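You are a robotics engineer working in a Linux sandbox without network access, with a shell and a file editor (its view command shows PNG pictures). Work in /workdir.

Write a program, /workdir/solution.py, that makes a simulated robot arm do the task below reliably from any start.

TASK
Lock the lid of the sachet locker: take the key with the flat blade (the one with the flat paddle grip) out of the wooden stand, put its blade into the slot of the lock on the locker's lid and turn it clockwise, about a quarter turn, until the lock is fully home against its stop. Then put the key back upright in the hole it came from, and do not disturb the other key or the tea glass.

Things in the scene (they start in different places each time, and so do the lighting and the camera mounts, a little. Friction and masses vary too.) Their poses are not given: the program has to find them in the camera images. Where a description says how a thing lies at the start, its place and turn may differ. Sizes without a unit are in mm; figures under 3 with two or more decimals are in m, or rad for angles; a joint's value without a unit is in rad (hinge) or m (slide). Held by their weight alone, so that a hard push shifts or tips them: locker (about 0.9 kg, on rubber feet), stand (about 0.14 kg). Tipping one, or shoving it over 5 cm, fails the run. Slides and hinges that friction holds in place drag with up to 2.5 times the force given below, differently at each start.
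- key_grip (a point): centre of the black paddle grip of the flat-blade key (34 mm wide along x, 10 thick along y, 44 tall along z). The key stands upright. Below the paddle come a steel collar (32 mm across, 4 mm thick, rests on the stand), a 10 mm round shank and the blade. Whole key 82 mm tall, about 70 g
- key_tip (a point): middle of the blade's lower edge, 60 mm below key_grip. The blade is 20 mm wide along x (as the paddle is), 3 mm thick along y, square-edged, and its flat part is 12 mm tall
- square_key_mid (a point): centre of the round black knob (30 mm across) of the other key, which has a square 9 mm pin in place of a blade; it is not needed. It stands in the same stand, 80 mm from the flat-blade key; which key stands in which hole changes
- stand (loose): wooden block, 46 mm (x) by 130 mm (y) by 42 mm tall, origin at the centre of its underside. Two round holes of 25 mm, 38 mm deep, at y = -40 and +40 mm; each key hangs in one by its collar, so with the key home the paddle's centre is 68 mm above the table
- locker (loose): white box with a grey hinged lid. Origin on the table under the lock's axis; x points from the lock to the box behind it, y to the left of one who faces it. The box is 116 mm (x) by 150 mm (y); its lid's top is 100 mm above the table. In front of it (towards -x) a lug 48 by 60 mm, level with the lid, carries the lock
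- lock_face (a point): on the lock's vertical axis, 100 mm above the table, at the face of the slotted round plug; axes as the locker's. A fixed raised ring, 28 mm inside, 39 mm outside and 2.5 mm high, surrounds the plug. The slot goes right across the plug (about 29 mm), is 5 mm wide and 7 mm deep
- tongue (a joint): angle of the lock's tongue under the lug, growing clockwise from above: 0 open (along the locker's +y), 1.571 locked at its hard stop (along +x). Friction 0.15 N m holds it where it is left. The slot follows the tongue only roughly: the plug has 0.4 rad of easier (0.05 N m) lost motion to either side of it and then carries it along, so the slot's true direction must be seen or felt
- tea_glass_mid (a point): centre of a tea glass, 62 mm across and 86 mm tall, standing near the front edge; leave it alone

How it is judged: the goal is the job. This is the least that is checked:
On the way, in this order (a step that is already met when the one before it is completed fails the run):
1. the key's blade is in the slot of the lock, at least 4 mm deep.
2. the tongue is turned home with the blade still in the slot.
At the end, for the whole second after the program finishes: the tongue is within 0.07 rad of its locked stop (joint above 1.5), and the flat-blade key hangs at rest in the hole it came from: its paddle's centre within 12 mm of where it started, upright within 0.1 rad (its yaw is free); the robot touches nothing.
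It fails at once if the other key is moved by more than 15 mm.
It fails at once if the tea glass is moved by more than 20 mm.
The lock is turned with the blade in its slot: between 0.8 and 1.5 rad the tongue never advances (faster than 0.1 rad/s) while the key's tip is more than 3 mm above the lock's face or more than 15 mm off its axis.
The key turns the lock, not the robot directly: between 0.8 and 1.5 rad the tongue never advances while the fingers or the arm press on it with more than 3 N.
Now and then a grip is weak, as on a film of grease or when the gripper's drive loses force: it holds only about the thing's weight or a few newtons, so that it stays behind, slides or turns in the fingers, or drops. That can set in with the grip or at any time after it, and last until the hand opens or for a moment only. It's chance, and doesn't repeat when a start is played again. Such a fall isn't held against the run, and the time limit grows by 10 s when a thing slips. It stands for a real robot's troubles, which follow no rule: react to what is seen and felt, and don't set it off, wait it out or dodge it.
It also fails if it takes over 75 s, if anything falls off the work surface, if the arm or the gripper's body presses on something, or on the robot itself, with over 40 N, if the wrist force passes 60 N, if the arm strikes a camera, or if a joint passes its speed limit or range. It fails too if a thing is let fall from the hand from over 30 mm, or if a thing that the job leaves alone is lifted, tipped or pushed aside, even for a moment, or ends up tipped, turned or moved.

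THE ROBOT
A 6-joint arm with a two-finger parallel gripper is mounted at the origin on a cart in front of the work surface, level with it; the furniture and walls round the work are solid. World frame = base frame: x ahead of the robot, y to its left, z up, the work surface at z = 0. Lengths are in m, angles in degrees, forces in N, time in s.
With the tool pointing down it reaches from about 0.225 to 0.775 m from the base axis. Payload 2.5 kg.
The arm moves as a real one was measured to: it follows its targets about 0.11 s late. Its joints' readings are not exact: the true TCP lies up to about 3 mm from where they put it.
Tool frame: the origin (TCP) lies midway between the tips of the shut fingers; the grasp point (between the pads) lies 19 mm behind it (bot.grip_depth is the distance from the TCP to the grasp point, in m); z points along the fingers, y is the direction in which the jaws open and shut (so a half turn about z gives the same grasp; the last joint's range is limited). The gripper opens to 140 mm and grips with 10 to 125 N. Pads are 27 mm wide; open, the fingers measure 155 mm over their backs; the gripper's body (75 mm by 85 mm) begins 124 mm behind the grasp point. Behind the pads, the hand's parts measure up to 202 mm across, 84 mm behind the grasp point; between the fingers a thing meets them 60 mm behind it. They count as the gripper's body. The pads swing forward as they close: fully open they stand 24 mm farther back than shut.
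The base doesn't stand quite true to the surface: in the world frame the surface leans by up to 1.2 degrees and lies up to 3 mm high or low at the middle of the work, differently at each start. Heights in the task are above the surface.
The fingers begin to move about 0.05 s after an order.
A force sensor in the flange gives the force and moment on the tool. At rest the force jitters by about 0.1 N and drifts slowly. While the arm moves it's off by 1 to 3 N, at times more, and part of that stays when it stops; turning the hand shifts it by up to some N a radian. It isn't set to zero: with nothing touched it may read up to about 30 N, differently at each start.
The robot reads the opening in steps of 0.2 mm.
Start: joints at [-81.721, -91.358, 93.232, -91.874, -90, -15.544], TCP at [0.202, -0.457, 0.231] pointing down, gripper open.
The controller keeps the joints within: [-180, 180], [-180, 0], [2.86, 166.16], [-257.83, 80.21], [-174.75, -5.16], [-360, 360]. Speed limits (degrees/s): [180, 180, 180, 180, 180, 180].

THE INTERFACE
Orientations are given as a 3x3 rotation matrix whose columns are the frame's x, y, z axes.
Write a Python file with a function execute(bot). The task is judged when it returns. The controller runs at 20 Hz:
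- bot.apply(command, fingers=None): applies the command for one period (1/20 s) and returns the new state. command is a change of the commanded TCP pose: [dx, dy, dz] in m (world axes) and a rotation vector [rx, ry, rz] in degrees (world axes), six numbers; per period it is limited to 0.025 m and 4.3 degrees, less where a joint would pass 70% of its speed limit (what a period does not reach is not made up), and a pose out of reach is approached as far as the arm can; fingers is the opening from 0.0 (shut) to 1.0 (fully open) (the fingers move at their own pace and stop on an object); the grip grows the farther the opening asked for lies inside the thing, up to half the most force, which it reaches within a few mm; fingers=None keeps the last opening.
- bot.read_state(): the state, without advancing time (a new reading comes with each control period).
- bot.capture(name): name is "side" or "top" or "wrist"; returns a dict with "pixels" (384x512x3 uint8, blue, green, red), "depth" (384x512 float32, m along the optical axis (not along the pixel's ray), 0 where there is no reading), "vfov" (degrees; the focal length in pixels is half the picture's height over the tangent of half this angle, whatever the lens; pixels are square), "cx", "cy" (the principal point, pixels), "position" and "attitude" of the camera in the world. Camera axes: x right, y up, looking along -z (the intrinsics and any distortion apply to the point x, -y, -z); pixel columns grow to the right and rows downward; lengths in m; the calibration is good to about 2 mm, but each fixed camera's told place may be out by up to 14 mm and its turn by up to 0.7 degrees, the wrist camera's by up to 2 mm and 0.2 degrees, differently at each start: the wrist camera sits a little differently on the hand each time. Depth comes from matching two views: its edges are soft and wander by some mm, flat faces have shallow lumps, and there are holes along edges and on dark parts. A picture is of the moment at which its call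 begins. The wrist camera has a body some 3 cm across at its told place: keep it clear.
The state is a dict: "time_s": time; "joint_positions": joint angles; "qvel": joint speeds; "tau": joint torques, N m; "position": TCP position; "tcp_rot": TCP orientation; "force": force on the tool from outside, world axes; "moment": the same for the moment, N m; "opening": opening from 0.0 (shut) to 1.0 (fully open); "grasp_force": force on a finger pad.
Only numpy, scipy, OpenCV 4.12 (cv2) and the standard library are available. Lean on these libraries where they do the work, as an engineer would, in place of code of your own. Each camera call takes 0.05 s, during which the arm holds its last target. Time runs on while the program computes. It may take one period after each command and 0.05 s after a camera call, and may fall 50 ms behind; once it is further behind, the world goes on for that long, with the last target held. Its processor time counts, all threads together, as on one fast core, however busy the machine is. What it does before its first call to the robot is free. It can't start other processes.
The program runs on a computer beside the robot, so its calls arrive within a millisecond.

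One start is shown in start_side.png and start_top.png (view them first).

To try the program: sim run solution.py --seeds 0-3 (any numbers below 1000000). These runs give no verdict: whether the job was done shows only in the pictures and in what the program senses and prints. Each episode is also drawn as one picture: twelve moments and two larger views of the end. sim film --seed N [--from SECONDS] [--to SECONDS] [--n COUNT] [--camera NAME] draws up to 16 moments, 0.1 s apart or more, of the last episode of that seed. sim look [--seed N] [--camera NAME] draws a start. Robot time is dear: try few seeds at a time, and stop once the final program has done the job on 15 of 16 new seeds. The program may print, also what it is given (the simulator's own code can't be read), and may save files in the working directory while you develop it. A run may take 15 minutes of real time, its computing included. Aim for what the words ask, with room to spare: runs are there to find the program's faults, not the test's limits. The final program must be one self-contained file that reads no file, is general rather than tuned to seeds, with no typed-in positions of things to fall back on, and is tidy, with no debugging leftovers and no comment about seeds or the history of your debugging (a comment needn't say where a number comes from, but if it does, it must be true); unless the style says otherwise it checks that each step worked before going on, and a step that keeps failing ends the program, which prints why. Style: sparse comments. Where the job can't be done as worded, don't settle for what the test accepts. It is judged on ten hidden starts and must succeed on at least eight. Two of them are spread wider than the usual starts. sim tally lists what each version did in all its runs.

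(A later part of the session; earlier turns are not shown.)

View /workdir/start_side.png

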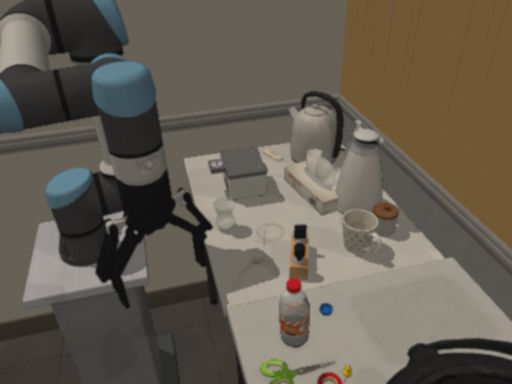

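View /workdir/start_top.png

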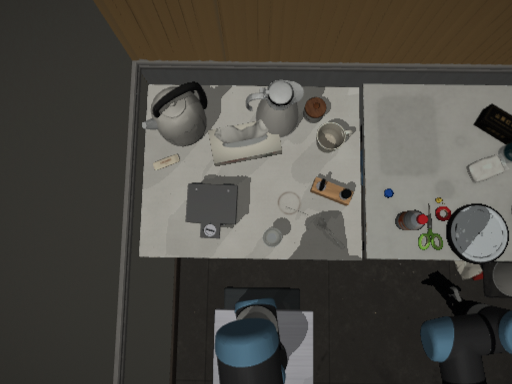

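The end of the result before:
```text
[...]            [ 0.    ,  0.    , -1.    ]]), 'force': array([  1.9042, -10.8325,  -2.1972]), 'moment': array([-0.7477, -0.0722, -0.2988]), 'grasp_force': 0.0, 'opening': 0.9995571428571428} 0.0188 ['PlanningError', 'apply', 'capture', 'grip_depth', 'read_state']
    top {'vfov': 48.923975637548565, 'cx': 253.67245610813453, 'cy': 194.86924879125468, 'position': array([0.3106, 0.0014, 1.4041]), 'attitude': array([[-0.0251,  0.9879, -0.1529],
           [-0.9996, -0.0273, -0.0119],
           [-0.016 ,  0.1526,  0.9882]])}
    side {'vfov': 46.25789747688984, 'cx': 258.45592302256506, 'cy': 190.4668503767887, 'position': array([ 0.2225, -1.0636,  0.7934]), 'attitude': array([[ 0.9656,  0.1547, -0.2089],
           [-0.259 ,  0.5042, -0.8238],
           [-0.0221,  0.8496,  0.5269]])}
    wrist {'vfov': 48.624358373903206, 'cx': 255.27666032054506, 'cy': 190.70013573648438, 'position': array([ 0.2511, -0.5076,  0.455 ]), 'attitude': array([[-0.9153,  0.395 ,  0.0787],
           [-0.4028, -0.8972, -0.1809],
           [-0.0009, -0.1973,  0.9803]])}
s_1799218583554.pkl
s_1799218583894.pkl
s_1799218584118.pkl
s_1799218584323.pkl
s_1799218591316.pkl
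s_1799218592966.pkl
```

```bash
cd /workdir; cat > lib0.py <<'E'
import numpy as np,cv2,pickle,glob
def cloud(c):
    d=c['depth'];f=192/np.tan(np.radians(c['vfov'])/2)
    v,u=np.mgrid[:384,:512]
    p=np.stack([(u-c['cx'])/f*d,-(v-c['cy'])/f*d,-d],-1)
    return p@c['attitude'].T+c['position']
def hv(c,lo=-.02,hi=.16):
    z=cloud(c)[...,2]
    im=cv2.applyColorMap(np.clip((z-lo)/(hi-lo)*255,0,255).astype(np.uint8),cv2.COLORMAP_TURBO);im[c['depth']==0]=0
    return im
E
python3 -c "
from lib0 import *
rows=[]
for f in sorted(glob.glob('d/s_*'))[:3]:
    s,c=pickle.load(open(f,'rb'))
    t=c['top']
    rows.append(np.hstack([cv2.resize(a[60:280,120:400],None,fx=2.2,fy=2.2,interpolation=cv2.INTER_NEAREST) for a in (t['pixels'],hv(t))]))
    P=cloud(t);print(P[85,145],P[255,140],P[255,360],P[90,355], P[200,260])
cv2.imwrite('m.png',np.vstack(rows))
cv2.imwrite('m2.png',np.vstack([np.hstack([c[n]['pixels'],hv(c[n],-.02,.3)]) for n in ('side','wrist')]))
"
```

View /workdir/m.png

View /workdir/m2.png

```text
[ 3.17615275e-01 -1.25835957e-03  1.41587282e+00] [0.33845624 0.40870633 0.00799537] [ 3.17615275e-01 -1.25835957e-03  1.41587282e+00] [ 0.88176039 -0.33734713  0.01537504] [0.50898318 0.00407309 0.0115791 ]
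[0.87359344 0.38593827 0.00981576] [ 0.30448252  0.42450081 -0.09099674] [ 0.26208163 -0.50192033 -0.75563222] [ 0.85191516 -0.32528989 -0.01494376] [ 0.48056347  0.00706363 -0.01454894]
[ 0.91388846  0.39323152 -0.00419502] [ 0.32224155  0.39564119 -0.00841068] [0.30897487 0.01036642 1.40431959] [ 0.88944559 -0.34584506 -0.01551457] [ 0.49912504 -0.00503258  0.00781728]
```

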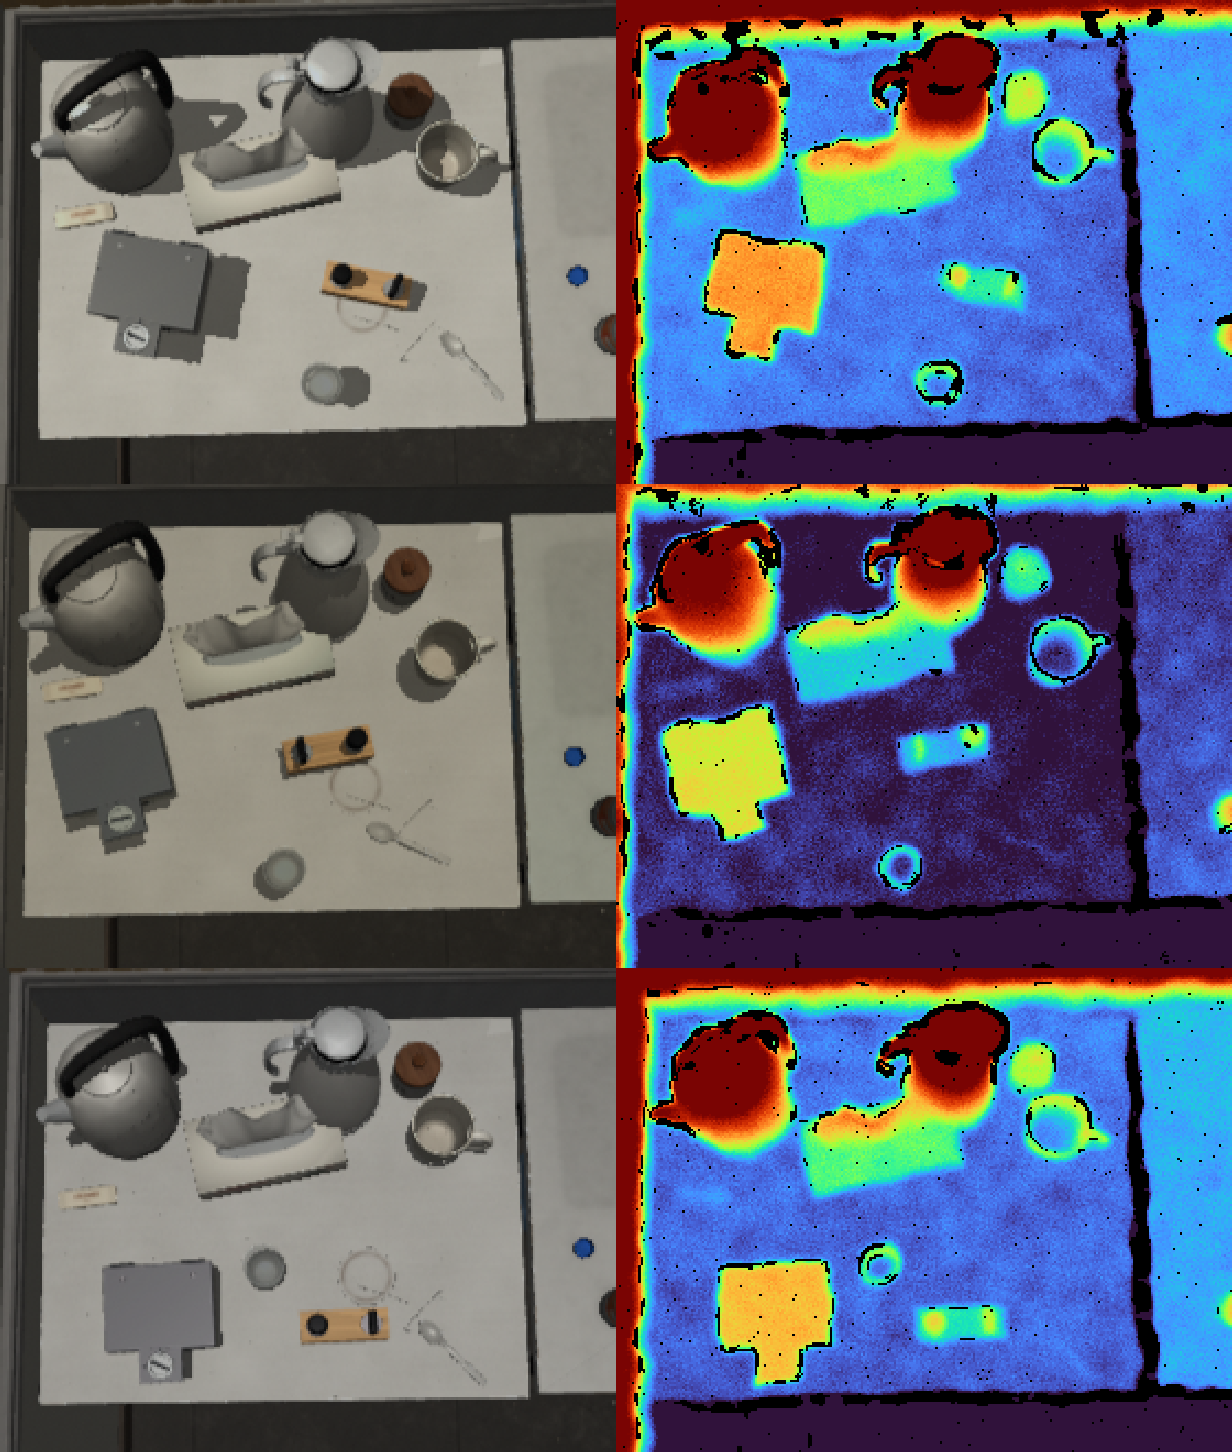

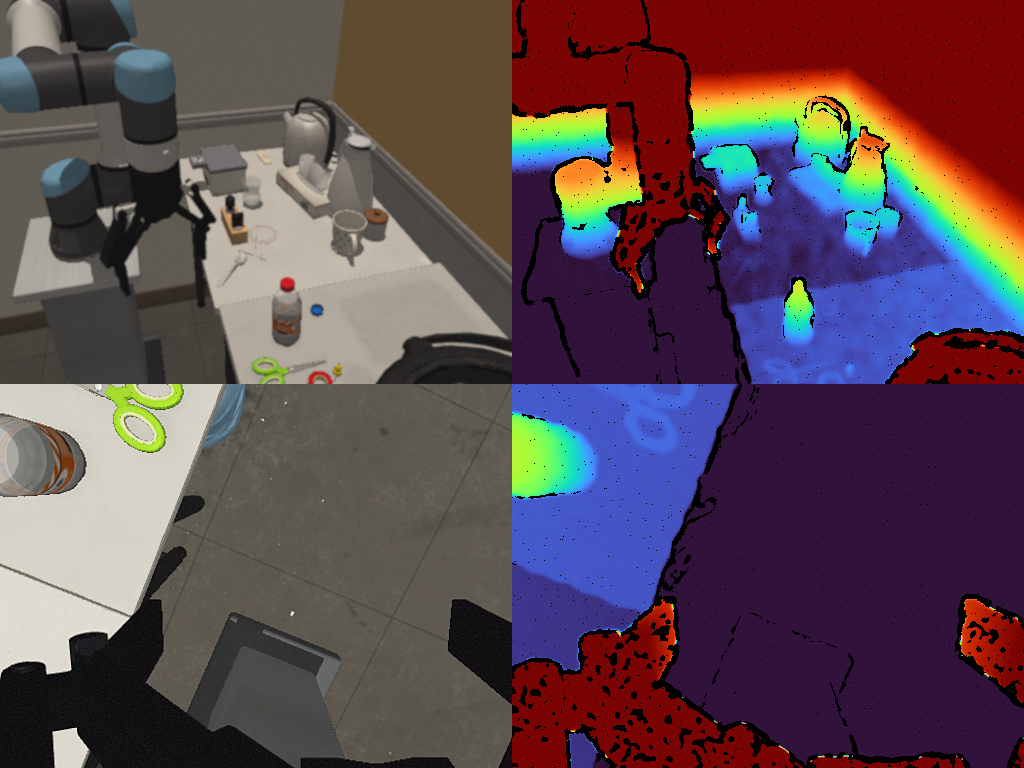

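```bash
cd /workdir; cat > base.py <<'E'
import cv2
import numpy as np
from scipy import ndimage, optimize
from scipy.spatial.transform import Rotation
cv2.setNumThreads(1)
DT=0.05
def rot2(a):
    return np.array([[np.cos(a), -np.sin(a)], [np.sin(a), np.cos(a)]])
def down(yaw):
    c, s = np.cos(yaw), np.sin(yaw)
    return np.array([[c, s, 0], [s, -c, 0], [0, 0, -1.0]])
class View:
    def __init__(self, shot):
        self.bgr, self.depth = shot["pixels"], shot["depth"]
        self.pos, self.rot = np.array(shot["position"]), np.array(shot["attitude"])
        self.f = self.depth.shape[0] / 2 / np.tan(np.radians(shot["vfov"]) / 2)
        self.cx, self.cy = shot["cx"], shot["cy"]
    def rays(self, u, v):
        d = np.stack([(u - self.cx) / self.f, (self.cy - v) / self.f, -np.ones_like(u, float)], -1)
        return d @ self.rot.T
    def cloud(self, step=1):
        v, u = np.mgrid[:self.depth.shape[0]:step, :self.depth.shape[1]:step]
        d = self.depth[::step, ::step]
        ok = d > 0
        return self.pos + self.rays(u[ok], v[ok]) * d[ok][:, None], self.bgr[::step, ::step][ok]
    def project(self, p):
        q = (p - self.pos) @ self.rot
        return np.stack([self.cx - self.f * q[..., 0] / q[..., 2], self.cy + self.f * q[..., 1] / q[..., 2]], -1)
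def fit_plane(p, bands):
    counts, edges = np.histogram(p[:, 2], np.arange(p[:,2].min(), p[:,2].max()+0.008, 0.004))
    plane = np.array([0, 0, edges[np.argmax(ndimage.uniform_filter1d(counts,3))] + 0.002])
    a = np.c_[p[:, :2], np.ones(len(p))]
    for band in bands:
        near = np.abs(a @ plane - p[:, 2]) < band
        plane = np.linalg.lstsq(a[near], p[near, 2], rcond=None)[0]
    return plane
def best_match(score, shape, cell, half, yaws):
    g = np.stack(np.meshgrid(*[np.arange(-half, half + 1) * cell] * 2, indexing="ij"), -1)
    best = (-np.inf,)
    for yaw in yaws:
        q = g @ rot2(yaw)
        inside = shape(q[..., 0], q[..., 1], 0.0)
        rim = shape(q[..., 0], q[..., 1], 0.016) & ~inside
        kernel = inside / inside.sum() - rim / rim.sum()
        fit = cv2.filter2D(score, -1, kernel.astype(np.float32), borderType=cv2.BORDER_CONSTANT)
        at = np.unravel_index(np.argmax(fit), fit.shape)
        best = max(best, (fit[at], at, yaw))
    return best
def locker_shape(x, y, m):
    return ((abs(x - 0.082) < 0.058 + m) & (abs(y) < 0.075 + m)) | ((abs(x) < 0.024 + m) & (abs(y) < 0.03 + m))
def stand_shape(x, y, m):
    return (abs(x) < 0.023 + m) & (abs(y) < 0.065 + m)
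def survey(view):
    p, bgr = view.cloud()
    lo, cell, n = np.array([0.2, -0.5]), 0.004, (160, 250)
    ij = np.round((p[:, :2] - lo) / cell).astype(int)
    keep = np.all((ij >= 0) & (ij < n), 1) & (p[:, 2] > -0.06) & (p[:, 2] < 0.2)
    p, bgr, ij = p[keep], bgr[keep], ij[keep]
    plane = fit_plane(p[::5], (0.015, 0.008, 0.006))
    h = p[:, 2] - p[:, :2] @ plane[:2] - plane[2]
    def grid(w):
        flat = np.ravel_multi_index(ij.T, n)
        hits, total = (cv2.GaussianBlur(np.bincount(flat, k, n[0] * n[1]).reshape(n).astype(np.float32), (3, 3), 0.6) for k in (w * 1.0, None))
        return hits / (total + 1e-3)
    hsv = cv2.cvtColor(bgr[None], cv2.COLOR_BGR2HSV)[0]
    wood = (hsv[:, 0] > 6) & (hsv[:, 0] < 30) & (hsv[:, 1] > 90) & (hsv[:, 2] > 50)
    out=[]
    for w,shape,half,yaws in ((abs(h - 0.1) < 0.014, locker_shape, 45, np.arange(-90, 91, 5)), (((h > 0.02) & (h < 0.1)) * (0.5 + 0.5 * wood), stand_shape, 23, np.arange(-90, 90, 5))):
        s, at, yaw = best_match(grid(w), shape, cell, half, np.radians(yaws))
        out.append((s, lo + cell * np.array(at), yaw))
    return plane,out
class Arm:
    def __init__(self, bot):
        self.bot = bot
        self.s = bot.read_state()
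        self.p, self.r = self.s["position"].copy(), self.s["tcp_rot"].copy()
        self.log=[]
    def step(self, p=None, r=None, fingers=None):
        p = self.p if p is None else p
        r = self.r if r is None else r
        self.s = self.bot.apply(np.r_[p - self.p, Rotation.from_matrix(r @ self.r.T).as_rotvec(degrees=True)], fingers)
        self.p, self.r = np.array(p), r
        self.log.append((self.p,self.r,self.s))
    def wait(self,t,fingers=None):
        for _ in range(round(t/DT)): self.step(fingers=fingers)
    def move(self, p, r=None, speed=0.3, fingers=None):
        p0, r0 = self.p, self.r
        p=np.array(p)
        turn = Rotation.from_matrix((r0 if r is None else r) @ r0.T).as_rotvec()
        dist=np.linalg.norm(p - p0)
        t = max(1.5*dist / speed, 1.5*np.linalg.norm(turn) / 1.35, np.sqrt(6*dist/1.2))
        n = max(int(np.ceil(t / DT)), 2)
        for k in np.arange(1, n + 1) / n:
            k = k * k * (3 - 2 * k)
            self.step(p0 + k * (p - p0), Rotation.from_rotvec(k * turn).as_matrix() @ r0, fingers)
E
python3 -c "
from lib0 import *
from base import *
import time
rows=[]
for f in sorted(glob.glob('d/s_*')):
    s,c=pickle.load(open(f,'rb'))
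    t=time.time();print(survey(View(c['top'])),time.time()-t)
"
cat base.py > e1.py; cat >> e1.py <<'E'
import pickle,time
def execute(bot):
    np.set_printoptions(precision=4,suppress=True)
    top=bot.capture('top')
    plane,(L,S)=survey(View(top))
    a=Arm(bot);shots=[]
    def shot(n):
        a.wait(.4);shots.append((n,a.s,bot.capture('wrist')));print(n,a.s['time_s'],a.s['position']-a.p,a.s['force'],a.s['moment'])
    a.move(a.p+[0,0,.03],fingers=.5)
    def over(xy,z,yaw,off):
        r=down(yaw);a.move(np.r_[xy,z]-r@[off,-.0,0],r)
    over(S[1],.2,S[2],.04);shot('stand.2')
    over(S[1],.12,S[2],.04);shot('stand.12')
    over(S[1],.18,S[2],.04)
    over(L[1],.2,L[2],.04);shot('lock.2')
    over(L[1],.125,L[2],.04);shot('lock.125')
    over(L[1],.125,L[2]+np.pi/2,.04);shot('lock.125b')
    a.wait(.5,fingers=.07)
    over(L[1],.16,L[2]+np.pi/2,.0);shot('lock.c')
    pickle.dump((top,shots,a.log),open('d/e1_%d.pkl'%(time.time()*1000),'wb'))
E
sim run e1.py --seeds 0-1
```

```text
(array([ 1.30214162e-02, -2.93161730e-05,  1.55092873e-03]), [(np.float32(0.84967417), array([0.468, 0.256]), np.float64(-0.2617993877991494)), (np.float32(0.67682755), array([ 0.54 , -0.084]), np.float64(-0.2617993877991494))]) 1.5628912448883057
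(array([-0.0047595 , -0.0065271 , -0.01223489]), [(np.float32(0.79763436), array([0.444, 0.28 ]), np.float64(0.17453292519943295)), (np.float32(0.6964212), array([ 0.544, -0.02 ]), np.float64(0.17453292519943295))]) 1.3846824169158936
(array([ 0.01497194, -0.0037512 , -0.00569246]), [(np.float32(0.860822), array([0.368, 0.204]), np.float64(0.08726646259971647)), (np.float32(0.6913827), array([ 0.424, -0.056]), np.float64(0.0))]) 1.5458054542541504
(array([ 0.00804347, -0.00272564,  0.00656329]), [(np.float32(0.8539125), array([0.364, 0.244]), np.float64(-0.2617993877991494)), (np.float32(0.6688364), array([ 0.552, -0.048]), np.float64(0.0))]) 1.4272758960723877
(array([-0.00838554, -0.00587874,  0.00026136]), [(np.float32(0.8653355), array([0.46 , 0.244]), np.float64(-0.17453292519943295)), (np.float32(0.67392695), array([ 0.476, -0.08 ]), np.float64(0.0))]) 1.6818077564239502
(array([ 0.00361922, -0.00068778, -0.00480829]), [(np.float32(0.86650527), array([0.42 , 0.156]), np.float64(-0.08726646259971647)), (np.float32(0.6691191), array([ 0.412, -0.172]), np.float64(-0.17453292519943295))]) 1.7021667957305908
seed 0: ran (13.9 s, 0.4 s of it while the program computed)
  peaks (forces smoothed over 0.04 s; joint_speed as a share of its limit): {'wrist_N': 1.1, 'joint_speed': 0.46}
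  printed:
    stand.2 3.85 [-0.  0. -0.] [ -6.0687   5.3068 -16.1389] [0.0318 0.2358 0.0651]
    stand.12 4.95 [0. 0. 0.] [ -5.5814   5.4652 -15.7644] [0.0329 0.2309 0.074 ]
    lock.2 7.75 [ 0.  0. -0.] [ -2.8773   7.2515 -16.2195] [0.1147 0.1725 0.0662]
    lock.125 8.85 [ 0.  0. -0.] [ -3.5597   7.2462 -15.7641] [0.1265 0.2022 0.0691]
    lock.125b 11.05 [0. 0. 0.] [ -4.9946  -6.6544 -15.3271] [-0.3086  0.044   0.0851]
    lock.c 12.55 [ 0.  0. -0.] [ -5.1998  -6.8449 -15.4755] [-0.3035  0.0478  0.0805]
seed 1: ran (13.69 s, 0.34 s of it while the program computed)
  peaks (forces smoothed over 0.04 s; joint_speed as a share of its limit): {'wrist_N': 1.09, 'joint_speed': 0.45}
  printed:
    stand.2 3.8417 [-0.  0. -0.] [ 4.0939 -0.4973 -4.5312] [0.0075 0.0533 0.0108]
    stand.12 4.9417 [-0.  0. -0.] [ 3.9596 -0.3039 -3.4704] [-0.      0.043  -0.0001]
    lock.2 7.5417 [-0.  0. -0.] [ 3.2103 -1.3115 -3.92  ] [ 0.0015  0.0411 -0.0081]
    lock.125 8.6417 [-0.  0. -0.] [ 3.2106 -0.8901 -3.5905] [ 0.0074  0.0353 -0.0134]
    lock.125b 10.8417 [-0.  0. -0.] [-5.1263  3.0502 -4.2031] [-0.0546  0.0259  0.0933]
    lock.c 12.3417 [ 0.  0. -0.] [-5.1966  2.2164 -4.0976] [-0.0466  0.0202  0.084 ]
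seed 0 drawn, picture: /workdir/pics/film_8_0.png
seed 1 drawn, picture: /workdir/pics/film_8_1.png
2 run
```

```bash
cd /workdir; python3 -c "
from lib0 import *
for k,f in enumerate(sorted(glob.glob('d/e1_*'))):
    top,sh,log=pickle.load(open(f,'rb'))
    im=[s[2]['pixels'] for s in sh]; h=[hv(s[2],-.01,.12) for s in sh]
    cv2.imwrite(f'm{k}.png',np.vstack([np.hstack(im[:3]),np.hstack(h[:3]),np.hstack(im[3:]),np.hstack(h[3:])]))
"
```

View /workdir/m0.png

View /workdir/m1.png

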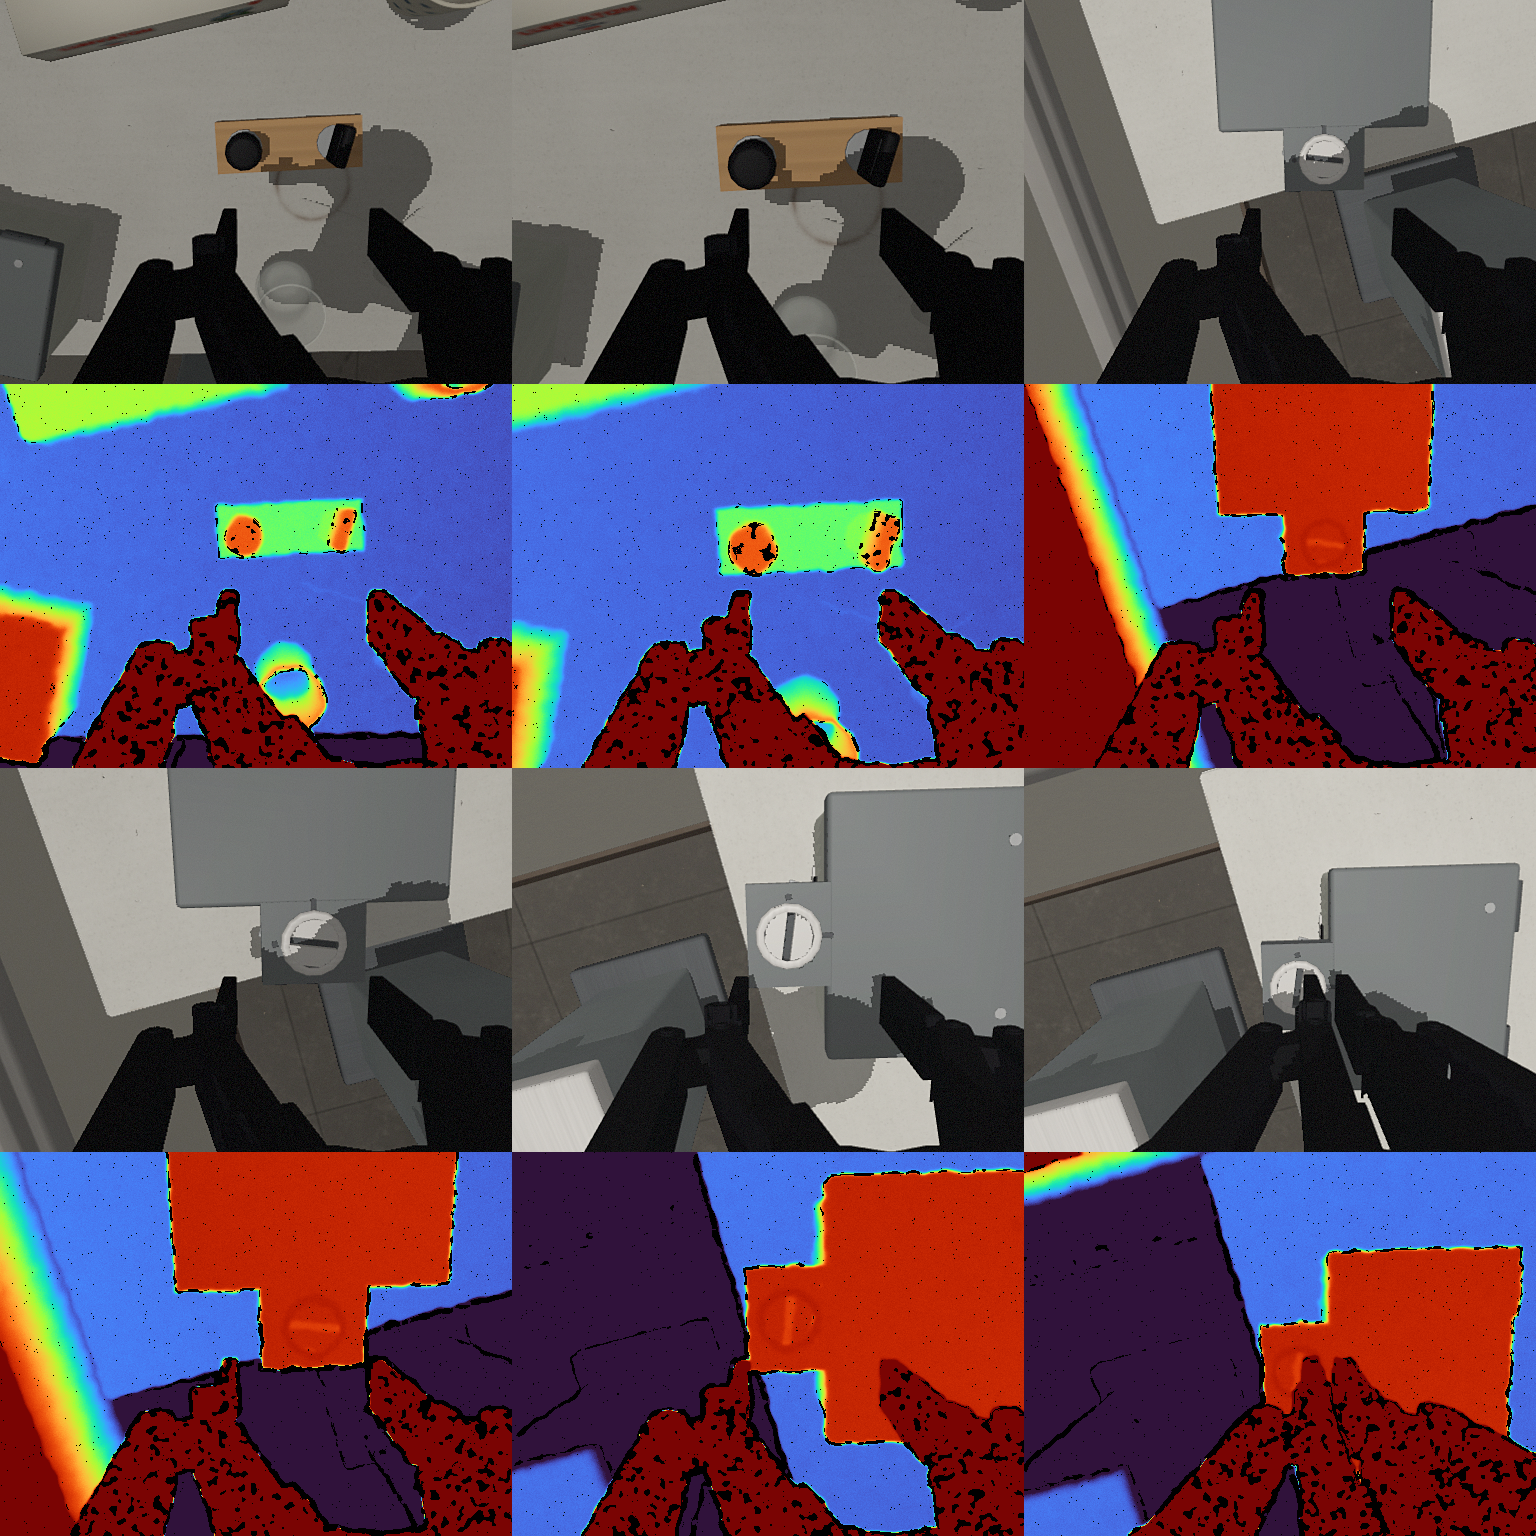

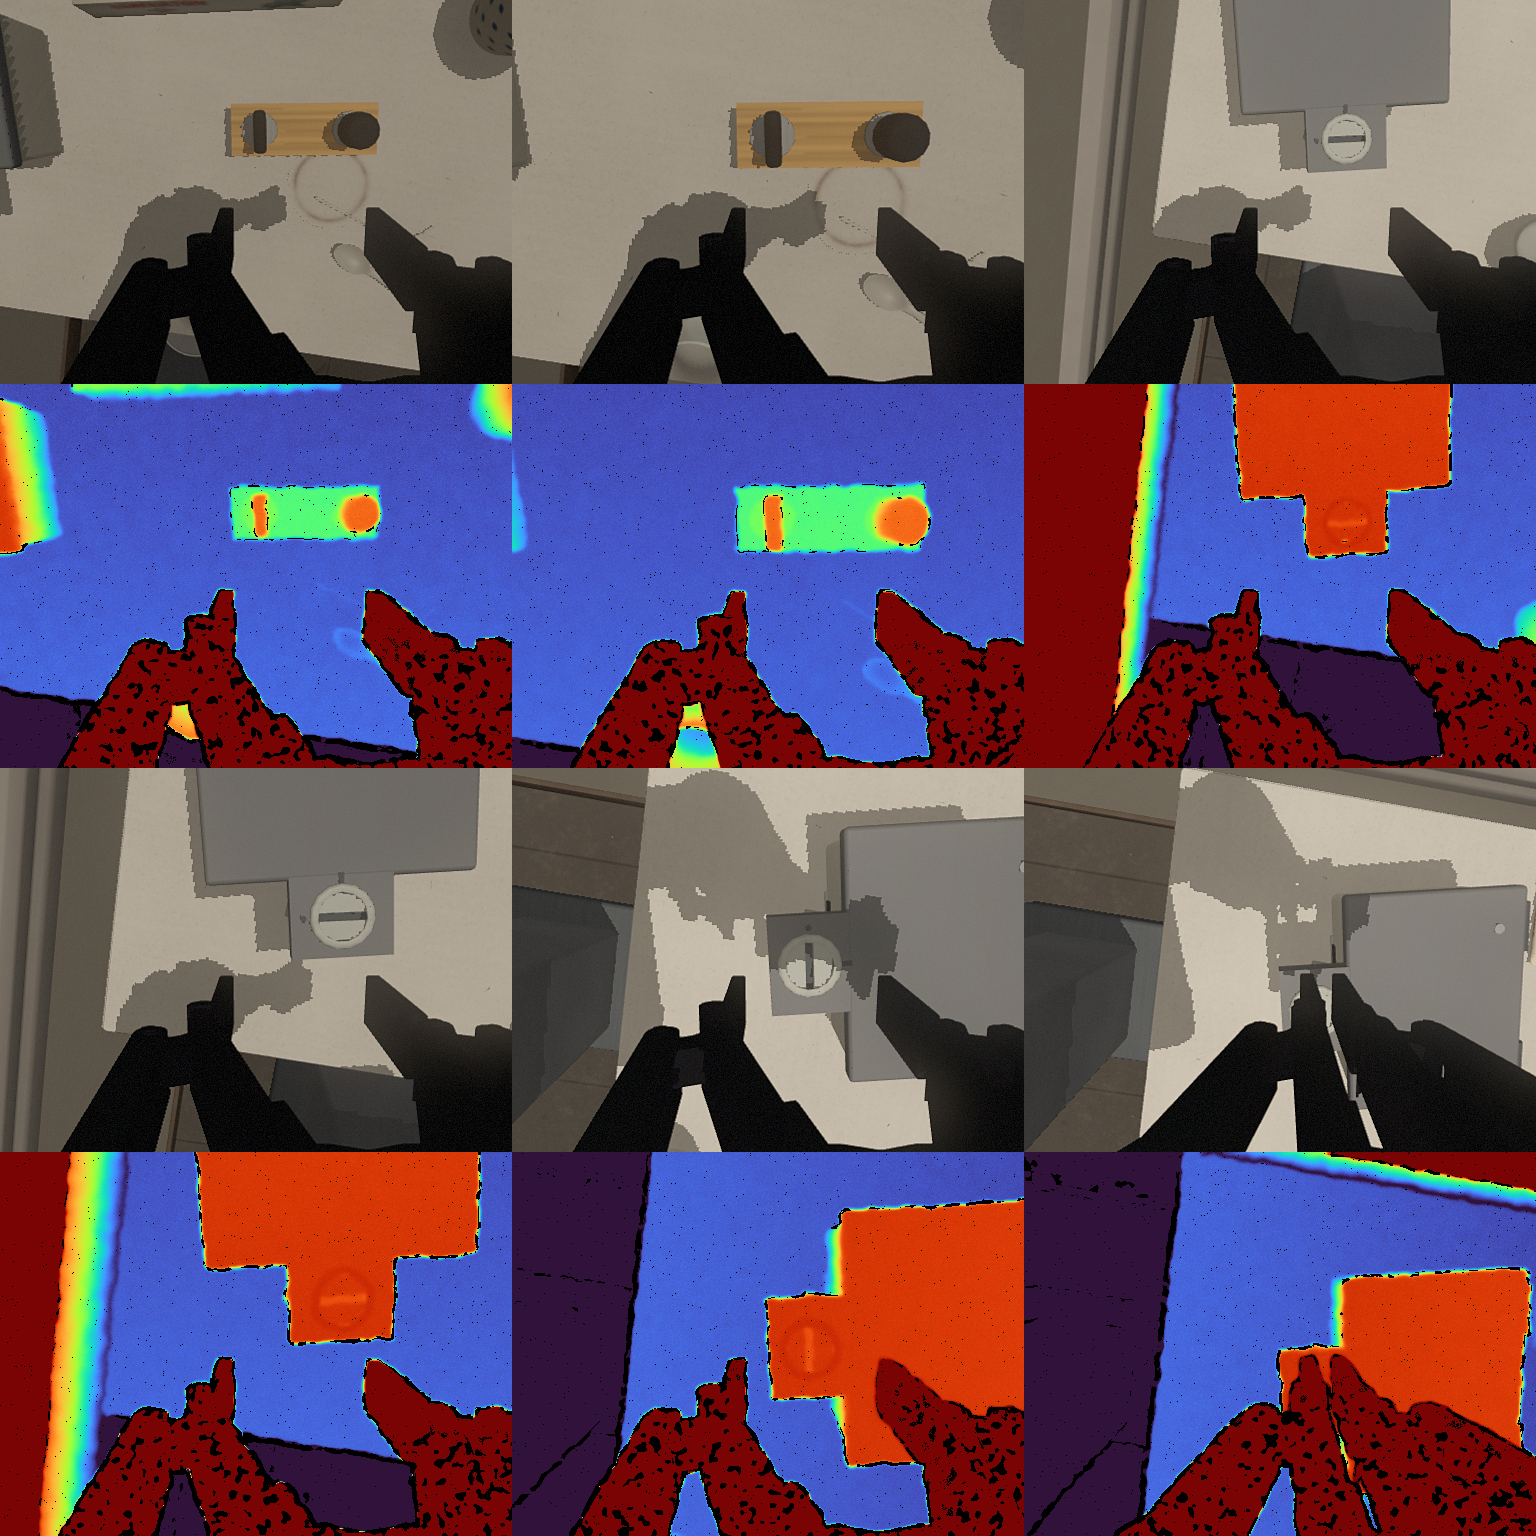

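```bash
cd /workdir; cat > t1.py <<'E'
from lib0 import *
from base import *
np.set_printoptions(precision=4,suppress=True)
def rect(view,plane,c,half,cell,img):
    g=np.arange(-half,half+1)*cell
    xy=np.stack(np.meshgrid(g,g,indexing='ij'),-1)+c
    p=np.dstack([xy,xy@plane[:2]+plane[2]])
    uv=view.project(p).astype(np.float32)
    return cv2.remap(img,uv[...,0],uv[...,1],cv2.INTER_CUBIC if img.dtype==np.uint8 else cv2.INTER_NEAREST)
rows=[]
for k,f in enumerate(sorted(glob.glob('d/e1_*'))):
    top,sh,log=pickle.load(open(f,'rb'))
    pl,(L,S)=survey(View(top));print(pl)
    r1=[];r2=[]
    for n,s,c in sh:
        v=View(c);p,_=v.cloud(2)
        if n.startswith('stand'):
            q=p[(abs(p[:,2])<.03)&(np.linalg.norm(p[:,:2]-S[1],axis=1)<.2)]
            pl=fit_plane(q,(.006,.003,.002));h=p[:,2]-p[:,:2]@pl[:2]-pl[2]
            near=np.linalg.norm(p[:,:2]-S[1],axis=1)<.07
            print(n,pl,pl@np.r_[S[1],1],np.median(h[near&(abs(h-.042)<.005)]),np.median(h[near&(abs(h-.09)<.005)]))
            continue
        q=p[(abs(p[:,2]-.1)<.02)&(np.linalg.norm(p[:,:2]-L[1],axis=1)<.16)]
        lp=fit_plane(q,(.006,.003,.002));print(n,lp,lp@np.r_[L[1],1],pl@np.r_[L[1],1])
        if n=='lock.c':continue
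        P=cloud(c);h=(P[...,2]-P[...,:2]@lp[:2]-lp[2]).astype(np.float32)
        r1.append(rect(v,lp,L[1],200,.0002,v.bgr))
        r2.append(cv2.applyColorMap(np.clip(rect(v,lp,L[1],200,.0002,h)*25000+160,0,255).astype(np.uint8),cv2.COLORMAP_TURBO))
    rows+=[np.hstack(r1),np.hstack(r2)]
cv2.imwrite('m.png',np.vstack(rows))
E
python3 t1.py
```

View /workdir/m.png

```text
[ 0.0083 -0.0035  0.0064]
stand.2 [-0.0018  0.0121  0.0061] 0.0045294570493124575 0.041809059834001384 0.08932768926777476
stand.12 [-0.0016  0.0123  0.0058] 0.004341449640924787 0.04196932385594728 0.08933758983202514
lock.2 [-0.0006  0.0148  0.1048] 0.10822524582452167 0.008289637790760244
lock.125 [-0.0007  0.0142  0.1048] 0.108032298942453 0.008289637790760244
lock.125b [-0.0033  0.0089  0.1069] 0.10787313787740258 0.008289637790760244
lock.c [-0.0044  0.0084  0.1076] 0.10812475139640053 0.008289637790760244
[-0.0021 -0.0048 -0.0142]
stand.2 [-0.0184 -0.0023  0.0124] 0.0023815949574133247 0.041801414610088454 0.0892228581322464
stand.12 [-0.0184 -0.0025  0.012 ] 0.0021040546705867226 0.041870838931027096 0.08927633475665148
lock.2 [-0.0175 -0.0017  0.1121] 0.10383832349247603 0.003188520238793983
lock.125 [-0.0188 -0.002   0.1125] 0.1036271193261438 0.003188520238793983
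lock.125b [-0.0164 -0.0054  0.1122] 0.10339100710347265 0.003188520238793983
lock.c [-0.0158 -0.0063  0.1124] 0.10364888197831229 0.003188520238793983
```

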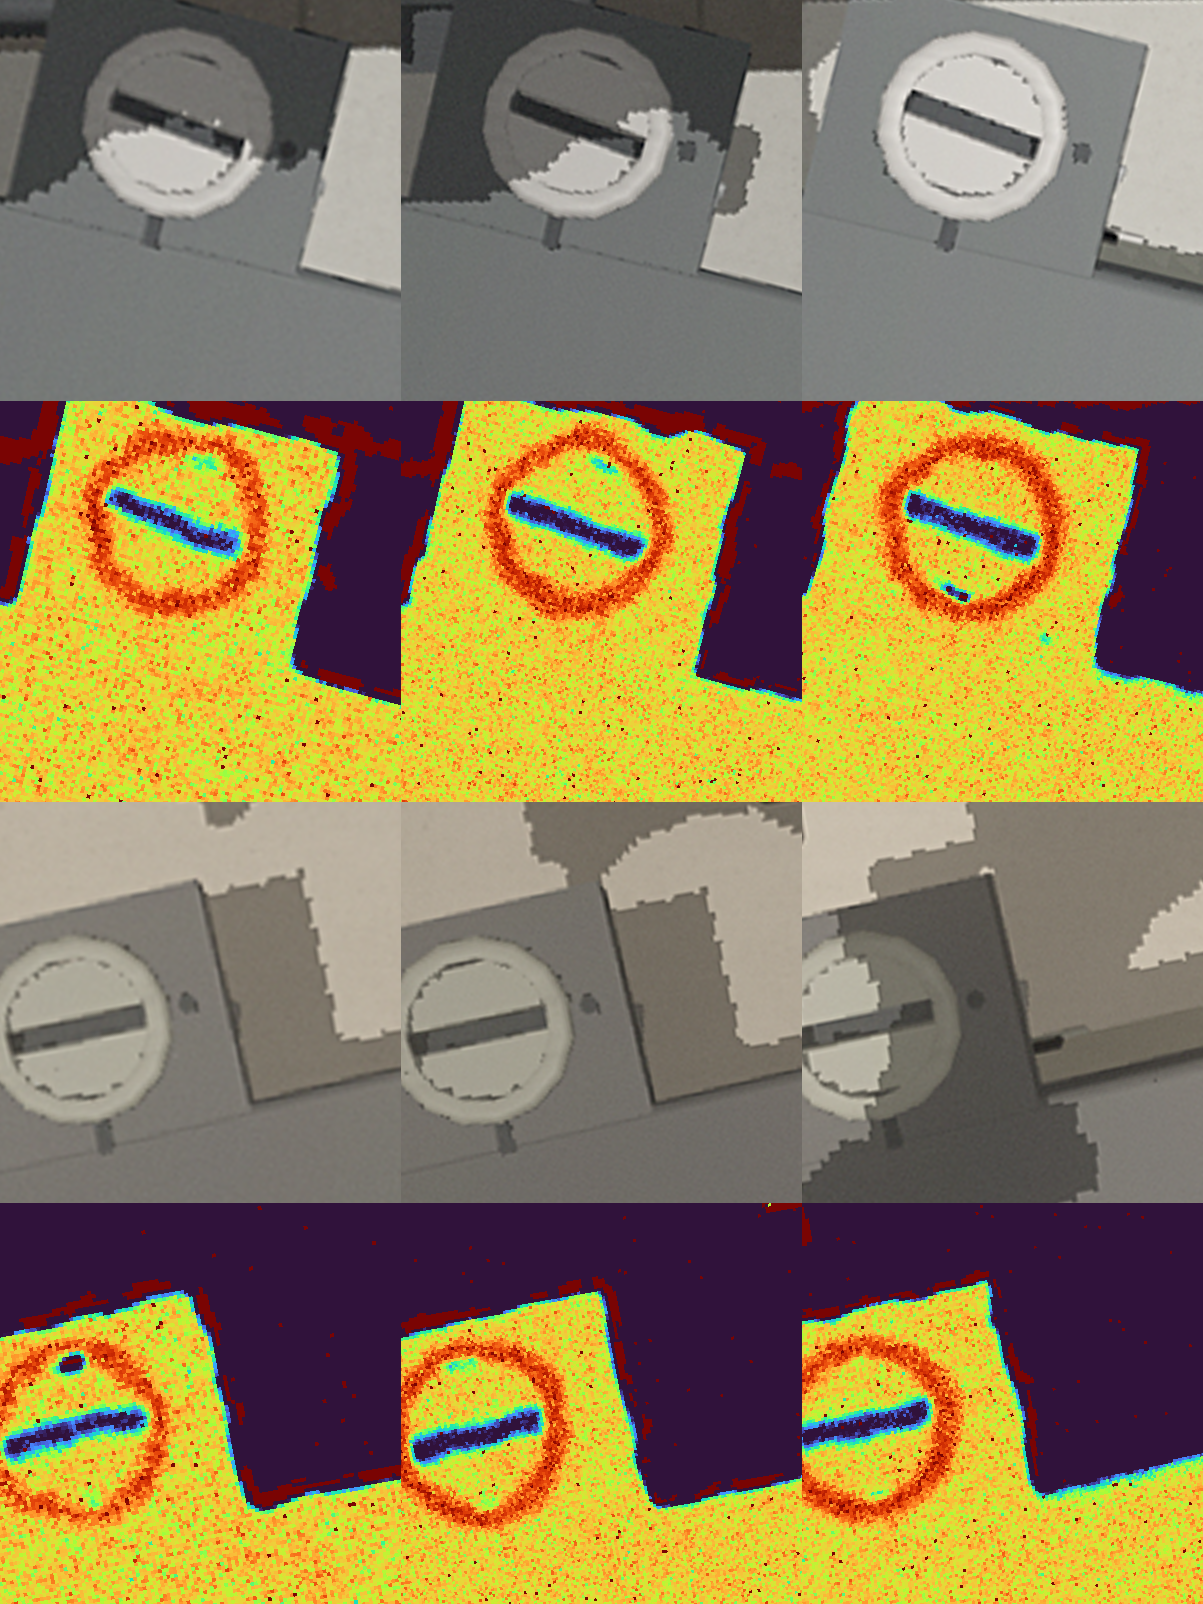

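```bash
cd /workdir; cat > vision.py <<'E'
"""Lock the sachet locker with the flat-blade key and hang the key back in its stand."""
import cv2
import numpy as np
from scipy import ndimage, optimize
from scipy.spatial.transform import Rotation

cv2.setNumThreads(1)

DT = 0.05
LID_Z = 0.100
STAND_Z = 0.042
PADDLE_TOP_Z = 0.090
HOLE_Y = 0.040
LOST_MOTION = 0.4


class Failure(Exception):
    pass


def rot2(a):
    return np.array([[np.cos(a), -np.sin(a)], [np.sin(a), np.cos(a)]])


def down(yaw):
    c, s = np.cos(yaw), np.sin(yaw)
    return np.array([[c, s, 0], [s, -c, 0], [0, 0, -1.0]])


def nearest_half_turn(angle, to):
    return to + (angle - to + np.pi / 2) % np.pi - np.pi / 2


class View:
    """A picture with its camera pose."""

    def __init__(self, shot, pos, rot):
        self.bgr, self.depth, self.pos, self.rot = shot["pixels"], shot["depth"], pos, rot
        self.f = self.depth.shape[0] / 2 / np.tan(np.radians(shot["vfov"]) / 2)
        self.cx, self.cy = shot["cx"], shot["cy"]

    def cloud(self, step=1):
        depth = self.depth[::step, ::step]
        v, u = np.nonzero(depth)
        rays = np.c_[(u * step - self.cx) / self.f, (self.cy - v * step) / self.f, -np.ones(len(u))]
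        return self.pos + rays @ self.rot.T * depth[v, u, None], self.bgr[::step, ::step][v, u]

    def project(self, p):
        q = (p - self.pos) @ self.rot
        return self.cx - self.f * q[..., 0] / q[..., 2], self.cy + self.f * q[..., 1] / q[..., 2]

    def sample(self, image, xy, z):
        u, v = self.project(np.concatenate([xy, np.full(xy.shape[:-1] + (1,), z)], -1))
        return ndimage.map_coordinates(image, [v, u], order=1, mode="nearest")

    def log_grey(self):
        return cv2.GaussianBlur(np.log(cv2.cvtColor(self.bgr, cv2.COLOR_BGR2GRAY) + np.float32(8)), (0, 0), 0.6)


class Grid:
    """Bins points into square cells round a centre and finds flat shapes among them."""

    def __init__(self, xy, centre, half, cell):
        self.cell, self.n = cell, 2 * round(half / cell) + 1
        self.corner = np.asarray(centre) - self.n // 2 * cell
        ij = np.round((xy - self.corner) / cell).astype(int)
        self.inside = np.all((ij >= 0) & (ij < self.n), 1)
        self.index = ij[self.inside] @ [self.n, 1]

    def mean(self, values):
        sums = [np.bincount(self.index, w, self.n ** 2).reshape(self.n, -1).astype(np.float32)
                for w in (values[self.inside], None)]
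        total, count = (cv2.GaussianBlur(s, (5, 5), 0.7) for s in sums)
        return total / (count + 1e-3)

    def match(self, values, kernel, reach, yaws):
        """Best (score, position, yaw) of the weights kernel(x, y)."""
        image = self.mean(values)
        axis = np.arange(-round(reach / self.cell), round(reach / self.cell) + 1) * self.cell
        offsets = np.stack(np.meshgrid(axis, axis, indexing="ij"), -1)
        fits = []
        for yaw in yaws:
            weights = kernel(*np.moveaxis(offsets @ rot2(yaw), -1, 0)).astype(np.float32)
            fit = cv2.filter2D(image, -1, weights, borderType=cv2.BORDER_CONSTANT)
            at = np.unravel_index(np.argmax(fit), fit.shape)
            fits.append((float(fit[at]), self.corner + self.cell * np.array(at), yaw))
        return max(fits, key=lambda f: f[0])


def contrast(inner, outer):
    rim = outer & ~inner
    return inner / inner.sum() - rim / rim.sum()


def box(x, y, length, width, margin=0.0):
    return (abs(x) < length / 2 + margin) & (abs(y) < width / 2 + margin)


def locker_kernel(x, y):
    return contrast(*(box(x - 0.082, y, 0.116, 0.150, m) | box(x, y, 0.048, 0.060, m) for m in (0, 0.016)))


def stand_kernel(x, y):
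    return contrast(*(box(x, y, 0.046, 0.130, m) for m in (0, 0.012)))


def lock_kernel(x, y):
    r = np.hypot(x, y)
    ring, slot = abs(r - 0.0168) < 0.002, box(x, y, 0.026, 0.004)
    return ring / ring.sum() - slot / slot.sum()


def degrees(lo, hi, step):
    return np.radians(np.arange(lo, hi + step / 2, step))


def fit_plane(p, bands):
    """Coefficients of z = a x + b y + c for the commonest level among the points."""
    counts, edges = np.histogram(p[:, 2], np.arange(p[:, 2].min(), p[:, 2].max() + 0.008, 0.004))
    plane = np.array([0, 0, edges[np.argmax(np.convolve(counts, np.ones(3), "same"))] + 0.002])
    a = np.c_[p[:, :2], np.ones(len(p))]
    for band in bands:
        near = abs(a @ plane - p[:, 2]) < band
        plane = np.linalg.lstsq(a[near], p[near, 2], rcond=None)[0]
    return plane


def around(p, xy, radius):
    return np.hypot(p[:, 0] - xy[0], p[:, 1] - xy[1]) < radius


def survey(view):
    """Rough (position, yaw) of the locker and of the stand, from the top camera."""
    p, bgr = view.cloud()
    keep = around(p, (0, 0), 0.85) & (p[:, 0] > 0.2) & (p[:, 2] > -0.06) & (p[:, 2] < 0.2)
    p, bgr = p[keep], bgr[keep]
    plane = fit_plane(p[abs(p[:, 1]) < 0.35][::5], (0.015, 0.008, 0.006))
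    h = p[:, 2] - p[:, :2] @ plane[:2] - plane[2]
    hue, sat, val = cv2.cvtColor(bgr[None], cv2.COLOR_BGR2HSV)[0].T
    wood = (hue > 6) & (hue < 30) & (sat > 90) & (val > 50)
    grid = Grid(p[:, :2], (0.5, 0), 0.5, 0.006)
    locker = grid.match(abs(h - LID_Z) < 0.014, locker_kernel, 0.19, degrees(-90, 90, 6))
    stand = grid.match(((h > 0.02) & (h < 0.1)) * (0.5 + 0.5 * wood), stand_kernel, 0.09, degrees(-90, 84, 6))
    if locker[0] < 0.5 or stand[0] < 0.35:
        raise Failure("the top camera does not show both the locker and the stand")
    return locker[1:], stand[1:]


def find_locker_yaw(view, xy, yaw):
    p, _ = view.cloud(2)
    p = p[p[:, 2] < LID_Z + 0.02]
    lid = abs(p[:, 2] - LID_Z) < 0.012
    score, xy, yaw = Grid(p[:, :2], xy, 0.19, 0.002).match(lid, locker_kernel, 0.18, yaw + degrees(-9, 9, 1.5))
    return score, xy, yaw


def find_lock(view, xy, yaws):
    """Centre of the lock's face and the slot's direction: roughly from depth, then from the picture's edges."""
    p, _ = view.cloud()
    p = p[around(p, xy, 0.05) & (abs(p[:, 2] - LID_Z) < 0.016)]
    if len(p) < 2000:
        raise Failure("the lock is not in view")
    z = np.median(p[:, 2])
    relief = np.clip(p[:, 2] - z, -0.004, 0.002)
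    score, xy, yaw = Grid(p[:, :2], xy, 0.035, 0.001).match(relief, lock_kernel, 0.02, yaws)
    if score < 0.002:
        raise Failure("no slot seen in the lock")
    grey = view.log_grey()

    def edge(at, normal):
        step = view.sample(grey, at + 0.0005 * normal, z) - view.sample(grey, at - 0.0005 * normal, z)
        return np.tanh(step / 0.3).mean(-1)

    a = degrees(0, 356, 4)
    outward = np.c_[np.cos(a), np.sin(a)]
    for span in (0.0025, 0.0005):
        axis = np.linspace(-span, span, 11)
        centres = xy + np.stack(np.meshgrid(axis, axis), -1).reshape(-1, 2)
        rim = sum(edge(centres[:, None] + r * outward, -outward) for r in (0.0187, 0.0192))
        xy = centres[np.argmax(rim)]
    along = np.linspace(-0.011, 0.011, 23)[:, None]
    across = np.arange(0.001, 0.0035, 0.0001)[:, None, None]

    def walls(angle):
        t, n = rot2(angle).T
        return sum(edge(xy + along * t + across * side * n, side * n).max() for side in (1, -1))

    yaws = yaw + degrees(-8, 8, 0.5)
    yaw = yaws[np.argmax(ndimage.gaussian_filter1d([walls(a) for a in yaws], 2))]
    return np.r_[xy, z], yaw, score, rim.max()


def find_stand(view, xy, yaw):
    """The stand's yaw, the centres of its holes and the height of its top."""
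    p, _ = view.cloud(2)
    p = p[p[:, 2] < 0.11]
    score, xy, yaw = Grid(p[:, :2], xy, 0.12, 0.0015).match(
        p[:, 2] > 0.03, stand_kernel, 0.09, yaw + degrees(-9, 9, 1.5))
    if score < 0.5:
        raise Failure("the stand is not in view")
    top = np.median(p[around(p, xy, 0.018) & (abs(p[:, 2] - STAND_Z) < 0.01), 2])
    return yaw, [np.r_[xy + rot2(yaw) @ [0, y], top] for y in (-HOLE_Y, HOLE_Y)]


def paddle_kernel(x, y):
    return contrast(*(box(x, y, 0.034, 0.010, m) for m in (0, 0.006)))


def find_paddle(view, hole):
    """(score, position, yaw) of an upright paddle over a hole; a round knob scores low."""
    p, _ = view.cloud()
    p = p[around(p, hole, 0.05) & (p[:, 2] < 0.11)]
    high = p[:, 2] > hole[2] + 0.040
    return Grid(p[:, :2], hole[:2], 0.03, 0.001).match(high, paddle_kernel, 0.026, degrees(-90, 87, 3))
E
cat > t2.py <<'E'
import pickle,glob,time
from vision import *
np.set_printoptions(precision=4,suppress=True)
V=lambda c:View(c,c['position'],c['attitude'])
def T(f,*a):
    t=time.process_time();r=f(*a);print(f.__name__,r,'%.2f'%(time.process_time()-t));return r
for f in sorted(glob.glob('d/s_*')):T(survey,V(pickle.load(open(f,'rb'))[1]['top']))
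for k,f in enumerate(sorted(glob.glob('d/e1_*'))):
    top,sh,log=pickle.load(open(f,'rb'))
    L,S=survey(V(top))
    for n,s,c in sh[:-1]:
        print(n);v=V(c)
        if n[0]=='s':
            y,H=T(find_stand,v,*S)
            for h in H:T(find_paddle,v,h)
        else:
            _,xy,y=T(find_locker_yaw,v,*L)
            T(find_lock,v,xy,degrees(0,174,6))
E
OMP_NUM_THREADS=1 OPENBLAS_NUM_THREADS=1 python3 t2.py
```

```text
survey ((array([0.47 , 0.252]), np.float64(-0.20943951023931956)), (array([ 0.542, -0.084]), np.float64(-0.3141592653589793))) 0.96
survey ((array([0.446, 0.276]), np.float64(0.20943951023931956)), (array([ 0.548, -0.024]), np.float64(0.20943951023931956))) 0.84
survey ((array([0.368, 0.204]), np.float64(0.10471975511965978)), (array([ 0.428, -0.054]), np.float64(0.10471975511965978))) 0.71
survey ((array([0.368, 0.252]), np.float64(-0.3141592653589793)), (array([ 0.554, -0.048]), np.float64(0.10471975511965978))) 0.71
survey ((array([0.464, 0.246]), np.float64(-0.20943951023931956)), (array([ 0.476, -0.078]), np.float64(0.10471975511965978))) 0.78
survey ((array([0.422, 0.156]), np.float64(-0.10471975511965978)), (array([ 0.41 , -0.174]), np.float64(-0.20943951023931956))) 0.90
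stand.2
find_stand (np.float64(0.05235987755982989), [array([ 0.5441, -0.0939,  0.0463]), array([ 0.5399, -0.0141,  0.0463])]) 0.23
find_paddle (0.7703835964202881, array([ 0.5461, -0.0929]), np.float64(-0.2617993877991494)) 0.55
find_paddle (0.47119656205177307, array([ 0.5439, -0.0081]), np.float64(-0.47123889803846897)) 0.44
stand.12
find_stand (np.float64(0.0), [array([ 0.542 , -0.094 ,  0.0461]), array([ 0.542 , -0.014 ,  0.0461])]) 0.20
find_paddle (0.783298134803772, array([ 0.545, -0.094]), np.float64(-0.3141592653589793)) 0.37
find_paddle (0.46068286895751953, array([ 0.541, -0.009]), np.float64(0.47123889803846897)) 0.39
lock.2
find_locker_yaw (0.7166106104850769, array([0.328, 0.248]), np.float64(-0.23561944901923448)) 0.29
find_lock (array([0.3484, 0.2436, 0.1082]), np.float64(1.2042771838760875), 0.004921787418425083, np.float32(1.3929634)) 0.24
lock.125
find_locker_yaw (0.6188443303108215, array([0.316, 0.246]), np.float64(-0.15707963267948966)) 0.31
find_lock (array([0.3485, 0.2434, 0.1079]), np.float64(1.2217304763960306), 0.003922490403056145, np.float32(1.5037153)) 0.32
lock.125b
find_locker_yaw (0.7823856472969055, array([0.348, 0.242]), np.float64(-0.15707963267948966)) 0.39
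find_lock (array([0.3491, 0.242 , 0.1078]), np.float64(1.1955505376161157), 0.005365689285099506, np.float32(1.2810133)) 0.24
stand.2
find_stand (np.float64(0.1832595714594046), [array([ 0.5583, -0.0768,  0.0439]), array([0.5437, 0.0018, 0.0439])]) 0.20
find_paddle (0.45306122303009033, array([ 0.5603, -0.0738]), np.float64(-0.47123889803846897)) 0.37
find_paddle (0.7279527187347412, array([0.5447, 0.0018]), np.float64(0.3141592653589793)) 0.38
stand.12
find_stand (np.float64(0.1832595714594046), [array([ 0.5583, -0.0768,  0.0438]), array([0.5437, 0.0018, 0.0438])]) 0.20
find_paddle (0.4476691782474518, array([ 0.5553, -0.0738]), np.float64(1.5184364492350666)) 0.38
find_paddle (0.8000789284706116, array([0.5447, 0.0018]), np.float64(0.20943951023931956)) 0.37
lock.2
find_locker_yaw (0.6604201197624207, array([0.424, 0.244]), np.float64(0.3141592653589793)) 0.26
find_lock (array([0.4495, 0.2552, 0.1037]), np.float64(1.7889624832941877), 0.004607470706105232, np.float32(0.72050685)) 0.22
lock.125
find_locker_yaw (0.5740959048271179, array([0.414, 0.236]), np.float64(0.3665191429188092)) 0.26
find_lock (array([0.4238, 0.255 , 0.1036]), np.float64(1.806415775814131), 0.0037468017544597387, np.float32(0.1035059)) 0.22
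lock.125b
find_locker_yaw (0.7256335616111755, array([0.442, 0.248]), np.float64(0.3141592653589793)) 0.27
find_lock (array([0.4487, 0.2527, 0.1032]), np.float64(1.7889624832941877), 0.005265475250780582, np.float32(0.9773401)) 0.23
```

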